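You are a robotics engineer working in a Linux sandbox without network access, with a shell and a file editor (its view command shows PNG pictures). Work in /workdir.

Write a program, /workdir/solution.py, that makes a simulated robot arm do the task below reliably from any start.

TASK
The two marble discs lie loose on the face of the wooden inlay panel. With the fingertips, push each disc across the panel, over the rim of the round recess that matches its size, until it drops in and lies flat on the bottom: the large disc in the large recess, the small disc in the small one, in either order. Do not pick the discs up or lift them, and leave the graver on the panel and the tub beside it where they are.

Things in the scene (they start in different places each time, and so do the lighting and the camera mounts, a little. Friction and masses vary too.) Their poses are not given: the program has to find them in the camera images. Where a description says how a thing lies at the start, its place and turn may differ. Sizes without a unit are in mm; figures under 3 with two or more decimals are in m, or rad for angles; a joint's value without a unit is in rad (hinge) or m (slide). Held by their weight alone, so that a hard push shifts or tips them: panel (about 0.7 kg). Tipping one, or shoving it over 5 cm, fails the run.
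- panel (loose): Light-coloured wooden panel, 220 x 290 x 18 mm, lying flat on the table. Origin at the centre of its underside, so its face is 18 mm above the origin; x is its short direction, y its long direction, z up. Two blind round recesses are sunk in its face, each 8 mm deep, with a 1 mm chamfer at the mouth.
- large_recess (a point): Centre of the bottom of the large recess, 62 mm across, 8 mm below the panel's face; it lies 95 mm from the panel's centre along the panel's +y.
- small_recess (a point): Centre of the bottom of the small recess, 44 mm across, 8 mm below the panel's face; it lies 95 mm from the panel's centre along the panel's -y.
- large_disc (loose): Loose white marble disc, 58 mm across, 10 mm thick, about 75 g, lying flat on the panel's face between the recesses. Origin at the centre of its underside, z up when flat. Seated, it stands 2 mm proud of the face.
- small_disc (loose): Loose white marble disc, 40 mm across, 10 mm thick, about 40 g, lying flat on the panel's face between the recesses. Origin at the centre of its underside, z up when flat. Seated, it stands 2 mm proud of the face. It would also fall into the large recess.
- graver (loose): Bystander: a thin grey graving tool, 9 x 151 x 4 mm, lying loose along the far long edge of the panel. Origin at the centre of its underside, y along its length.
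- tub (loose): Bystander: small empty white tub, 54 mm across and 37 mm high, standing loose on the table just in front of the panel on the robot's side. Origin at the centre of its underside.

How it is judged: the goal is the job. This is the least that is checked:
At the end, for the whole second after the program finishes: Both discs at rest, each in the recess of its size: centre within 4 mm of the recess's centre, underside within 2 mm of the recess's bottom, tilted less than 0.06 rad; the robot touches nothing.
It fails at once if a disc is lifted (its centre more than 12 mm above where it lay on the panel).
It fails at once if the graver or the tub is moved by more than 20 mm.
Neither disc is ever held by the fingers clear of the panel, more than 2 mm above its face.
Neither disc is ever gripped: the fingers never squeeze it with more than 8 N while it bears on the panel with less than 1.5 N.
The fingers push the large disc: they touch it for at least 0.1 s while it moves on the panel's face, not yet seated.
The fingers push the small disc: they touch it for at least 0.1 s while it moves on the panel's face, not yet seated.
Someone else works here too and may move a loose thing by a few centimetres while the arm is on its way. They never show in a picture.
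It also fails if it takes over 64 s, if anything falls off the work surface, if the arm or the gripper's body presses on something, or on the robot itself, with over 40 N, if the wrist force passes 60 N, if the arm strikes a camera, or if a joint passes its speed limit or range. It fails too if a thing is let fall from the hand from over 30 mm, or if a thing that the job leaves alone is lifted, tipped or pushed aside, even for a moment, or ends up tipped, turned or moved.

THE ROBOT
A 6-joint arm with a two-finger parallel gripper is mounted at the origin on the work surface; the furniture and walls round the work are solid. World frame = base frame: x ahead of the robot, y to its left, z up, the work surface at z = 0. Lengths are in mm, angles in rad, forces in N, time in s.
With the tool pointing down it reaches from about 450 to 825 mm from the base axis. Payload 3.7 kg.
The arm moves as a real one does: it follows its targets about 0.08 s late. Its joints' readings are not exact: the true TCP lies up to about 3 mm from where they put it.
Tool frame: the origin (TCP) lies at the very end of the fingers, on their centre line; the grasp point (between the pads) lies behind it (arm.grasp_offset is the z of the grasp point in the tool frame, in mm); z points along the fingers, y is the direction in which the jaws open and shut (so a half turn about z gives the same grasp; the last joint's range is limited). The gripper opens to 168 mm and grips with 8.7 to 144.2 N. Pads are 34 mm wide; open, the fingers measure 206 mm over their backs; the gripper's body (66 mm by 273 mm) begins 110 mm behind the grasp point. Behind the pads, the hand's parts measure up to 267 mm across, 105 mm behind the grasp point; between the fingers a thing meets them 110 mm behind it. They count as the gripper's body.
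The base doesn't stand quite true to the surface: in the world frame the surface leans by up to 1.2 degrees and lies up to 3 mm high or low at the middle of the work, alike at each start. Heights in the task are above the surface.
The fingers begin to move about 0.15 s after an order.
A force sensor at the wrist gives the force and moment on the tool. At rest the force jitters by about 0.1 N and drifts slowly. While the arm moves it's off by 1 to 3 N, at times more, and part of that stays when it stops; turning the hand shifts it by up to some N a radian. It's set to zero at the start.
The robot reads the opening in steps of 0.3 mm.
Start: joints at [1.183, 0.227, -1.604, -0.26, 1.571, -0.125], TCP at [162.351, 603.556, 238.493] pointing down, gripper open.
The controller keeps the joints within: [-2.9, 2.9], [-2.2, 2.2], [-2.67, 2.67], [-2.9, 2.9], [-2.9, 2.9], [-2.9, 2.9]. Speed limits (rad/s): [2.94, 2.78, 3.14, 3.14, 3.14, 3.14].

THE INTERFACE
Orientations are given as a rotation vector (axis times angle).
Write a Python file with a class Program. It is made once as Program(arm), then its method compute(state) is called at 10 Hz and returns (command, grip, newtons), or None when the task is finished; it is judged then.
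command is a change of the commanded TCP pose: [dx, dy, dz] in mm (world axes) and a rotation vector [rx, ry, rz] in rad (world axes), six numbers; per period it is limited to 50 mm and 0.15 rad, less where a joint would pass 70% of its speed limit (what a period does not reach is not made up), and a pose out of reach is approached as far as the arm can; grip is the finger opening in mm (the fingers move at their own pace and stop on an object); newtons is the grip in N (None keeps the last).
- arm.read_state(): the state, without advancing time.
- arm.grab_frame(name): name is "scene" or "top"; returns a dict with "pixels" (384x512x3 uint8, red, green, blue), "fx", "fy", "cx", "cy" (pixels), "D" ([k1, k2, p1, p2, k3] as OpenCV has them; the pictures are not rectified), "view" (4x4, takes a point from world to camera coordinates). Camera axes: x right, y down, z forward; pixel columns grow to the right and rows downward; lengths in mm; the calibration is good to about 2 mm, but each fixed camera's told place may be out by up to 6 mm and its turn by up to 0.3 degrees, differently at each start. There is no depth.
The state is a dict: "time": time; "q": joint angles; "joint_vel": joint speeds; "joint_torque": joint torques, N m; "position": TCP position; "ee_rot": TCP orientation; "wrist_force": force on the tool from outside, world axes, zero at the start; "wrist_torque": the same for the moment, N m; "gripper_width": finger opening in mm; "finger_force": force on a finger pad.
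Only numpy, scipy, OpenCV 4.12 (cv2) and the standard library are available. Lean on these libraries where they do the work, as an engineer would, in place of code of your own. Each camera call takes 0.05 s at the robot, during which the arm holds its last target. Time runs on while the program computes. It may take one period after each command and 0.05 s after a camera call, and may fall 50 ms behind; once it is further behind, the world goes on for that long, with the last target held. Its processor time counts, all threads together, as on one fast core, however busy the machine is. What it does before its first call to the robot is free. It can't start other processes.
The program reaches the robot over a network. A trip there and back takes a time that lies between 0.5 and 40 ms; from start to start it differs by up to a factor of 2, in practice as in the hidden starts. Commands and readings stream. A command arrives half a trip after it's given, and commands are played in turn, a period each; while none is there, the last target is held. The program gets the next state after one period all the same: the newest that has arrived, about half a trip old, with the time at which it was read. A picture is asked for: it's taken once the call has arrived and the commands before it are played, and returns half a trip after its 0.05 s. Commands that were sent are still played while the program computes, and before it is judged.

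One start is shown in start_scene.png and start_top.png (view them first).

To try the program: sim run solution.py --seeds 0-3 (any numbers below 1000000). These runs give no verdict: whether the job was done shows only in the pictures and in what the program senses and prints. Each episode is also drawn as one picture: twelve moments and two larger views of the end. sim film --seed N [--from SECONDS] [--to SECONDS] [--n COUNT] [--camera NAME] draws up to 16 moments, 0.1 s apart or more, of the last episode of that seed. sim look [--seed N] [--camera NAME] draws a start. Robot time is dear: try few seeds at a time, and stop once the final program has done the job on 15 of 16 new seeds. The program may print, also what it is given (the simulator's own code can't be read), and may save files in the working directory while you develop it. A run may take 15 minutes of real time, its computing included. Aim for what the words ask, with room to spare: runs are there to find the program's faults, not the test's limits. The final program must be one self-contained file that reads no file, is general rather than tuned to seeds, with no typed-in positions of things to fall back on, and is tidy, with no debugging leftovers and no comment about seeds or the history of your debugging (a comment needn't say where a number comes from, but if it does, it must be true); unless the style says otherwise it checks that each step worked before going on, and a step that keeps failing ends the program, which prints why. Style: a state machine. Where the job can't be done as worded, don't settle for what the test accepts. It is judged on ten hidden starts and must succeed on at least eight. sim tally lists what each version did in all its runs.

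View /workdir/start_scene.png

View /workdir/start_top.png

```bash
cd /workdir; ls -la; sim --help; sim run --help; nproc; python3 -c "import cv2,scipy;print(cv2.__version__,scipy.__version__)"
```

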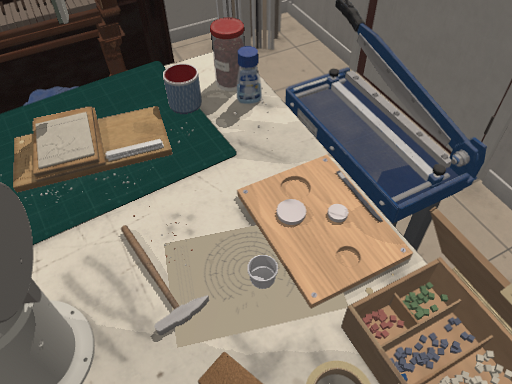

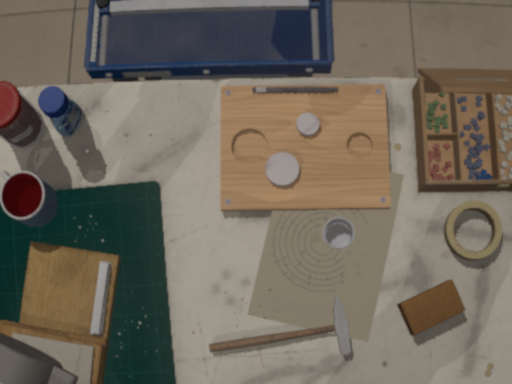

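```text
total 512
drwxr-xr-x  3 agent agent   4096 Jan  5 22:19 .
drwxr-xr-x 23 root  root    4096 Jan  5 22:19 ..
drwxr-xr-x  2 agent agent   4096 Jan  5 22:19 pics
-rw-r--r--  1 agent agent 292875 Jan  1  1970 start_scene.png
-rw-r--r--  1 agent agent 214492 Jan  1  1970 start_top.png
usage: sim [-h] {run,look,film,tally} ...

positional arguments:
  {run,look,film,tally}

options:
  -h, --help            show this help message and exit
usage: sim run [-h] [--seeds SEEDS] [--film] program

positional arguments:
  program

options:
  -h, --help     show this help message and exit
  --seeds SEEDS
  --film
4
4.12.0 1.16.1
```

```bash
cd /workdir; mkdir -p data; cat > cap.py <<'E'
import numpy as np, pickle, time
class Program:
    def __init__(s, arm):
        s.arm=arm
    def compute(s, st):
        f={n:s.arm.grab_frame(n) for n in("top","scene")}
        f['top2']=s.arm.grab_frame('top')
        np.set_printoptions(precision=4,suppress=True)
        print(st, s.arm.grasp_offset, [a for a in dir(s.arm) if a[0]!='_'])
        for n in ('top','scene'):
            print({k:v for k,v in f[n].items() if k!='pixels'}); print(np.linalg.inv(f[n]['view'])[:3,3])
        pickle.dump(f,open('data/cap_%d.pkl'%time.time_ns(),'wb'))
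        return None
E
time sim run cap.py --seeds 0-1; ls data pics; sim look --help; sim film --help
```

```text
seed 0: ran (1.47 s)
  peaks (forces smoothed over 0.04 s; joint_speed as a share of its limit): {'wrist_N': 0.04, 'joint_speed': 0.0}
  printed:
    {'time': 0.0, 'q': array([ 1.1829,  0.2266, -1.6049, -0.2595,  1.5708, -0.1251]), 'joint_vel': array([ 0.0008, -0.0004, -0.0016, -0.0013, -0.0011,  0.0002]), 'joint_torque': array([  0.3998, -50.6834,  33.4142,  -8.7079,  -0.0022,   0.0072]), 'position': array([162.1899, 603.1431, 237.9681]), 'ee_rot': array([ 2.4928,  1.9109, -0.0017]), 'wrist_force': array([0., 0., 0.]), 'wrist_torque': array([-0.0001, -0.0011,  0.0007]), 'finger_force': 0.0, 'gripper_width': 168.00199999999998} -11.5 ['Unreachable', 'grab_frame', 'grasp_offset', 'read_state']
    {'fx': 792.9978969916606, 'fy': 792.9978969916606, 'cx': 271.3921273648619, 'cy': 183.1892570079598, 'D': array([-0.4283,  0.    ,  0.    ,  0.    ,  0.    ]), 'view': array([[  -0.0046,   -0.9999,   -0.0152,   92.8844],
           [  -0.9779,    0.0077,   -0.2089,  492.061 ],
           [   0.209 ,    0.0139,   -0.9778, 1256.9668],
           [   0.    ,    0.    ,    0.    ,    1.    ]])}
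    [ 218.9369   71.6296 1333.2865]
    {'fx': 443.9003215574779, 'fy': 443.9003215574779, 'cx': 261.1528552481673, 'cy': 195.55520998219038, 'D': array([-0.0441,  0.    ,  0.    ,  0.    ,  0.    ]), 'view': array([[   0.8727,   -0.4878,   -0.0212, -375.5976],
           [  -0.3793,   -0.65  ,   -0.6584,  246.862 ],
           [   0.3074,    0.5827,   -0.7523,  710.9312],
           [   0.    ,    0.    ,    0.    ,    1.    ]])}
    [ 202.8642 -436.975   689.4466]
seed 1: ran (1.47 s)
  peaks (forces smoothed over 0.04 s; joint_speed as a share of its limit): {'wrist_N': 0.04, 'joint_speed': 0.0}
  printed:
    {'time': 0.0, 'q': array([ 1.1829,  0.2266, -1.605 , -0.2595,  1.5708, -0.1251]), 'joint_vel': array([-0.0002,  0.0004, -0.0014, -0.0007,  0.0019,  0.0016]), 'joint_torque': array([  0.4037, -50.7072,  33.4232,  -8.7052,   0.0178,   0.0169]), 'position': array([162.1832, 603.1424, 237.959 ]), 'ee_rot': array([ 2.4929,  1.9108, -0.0017]), 'wrist_force': array([0., 0., 0.]), 'wrist_torque': array([0.0128, 0.0085, 0.0048]), 'finger_force': 0.0, 'gripper_width': 168.00199999999998} -11.5 ['Unreachable', 'grab_frame', 'grasp_offset', 'read_state']
    {'fx': 792.9978969916606, 'fy': 792.9978969916606, 'cx': 271.3921273648619, 'cy': 183.1892570079598, 'D': array([-0.4283,  0.    ,  0.    ,  0.    ,  0.    ]), 'view': array([[  -0.019 ,   -0.9997,   -0.0129,   82.3164],
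           [  -0.9826,    0.021 ,   -0.1847,  459.1061],
           [   0.185 ,    0.0092,   -0.9827, 1264.6262],
           [   0.    ,    0.    ,    0.    ,    1.    ]])}
    [ 218.7606   61.0126 1328.629 ]
    {'fx': 443.9003215574779, 'fy': 443.9003215574779, 'cx': 261.1528552481673, 'cy': 195.55520998219038, 'D': array([-0.0441,  0.    ,  0.    ,  0.    ,  0.    ]), 'view': array([[   0.8697,   -0.4936,   -0.0008, -396.5222],
           [  -0.3689,   -0.6488,   -0.6655,  270.0871],
           [   0.328 ,    0.5791,   -0.7464,  687.5387],
           [   0.    ,    0.    ,    0.    ,    1.    ]])}
    [ 219.0051 -418.6369  692.5795]
2 run
data:
cap_1799187606787252388.pkl
cap_1799187606839627406.pkl

pics:
usage: sim look [-h] [--seed SEED] [--camera CAMERA]

options:
  -h, --help       show this help message and exit
  --seed SEED
  --camera CAMERA
usage: sim film [-h] [--seed SEED] [--from START] [--to STOP] [--n N]
                [--camera CAMERA]

options:
  -h, --help       show this help message and exit
  --seed SEED
  --from START
  --to STOP
  --n N
  --camera CAMERA

real	0m4.399s
user	0m0.024s
sys	0m0.004s
```

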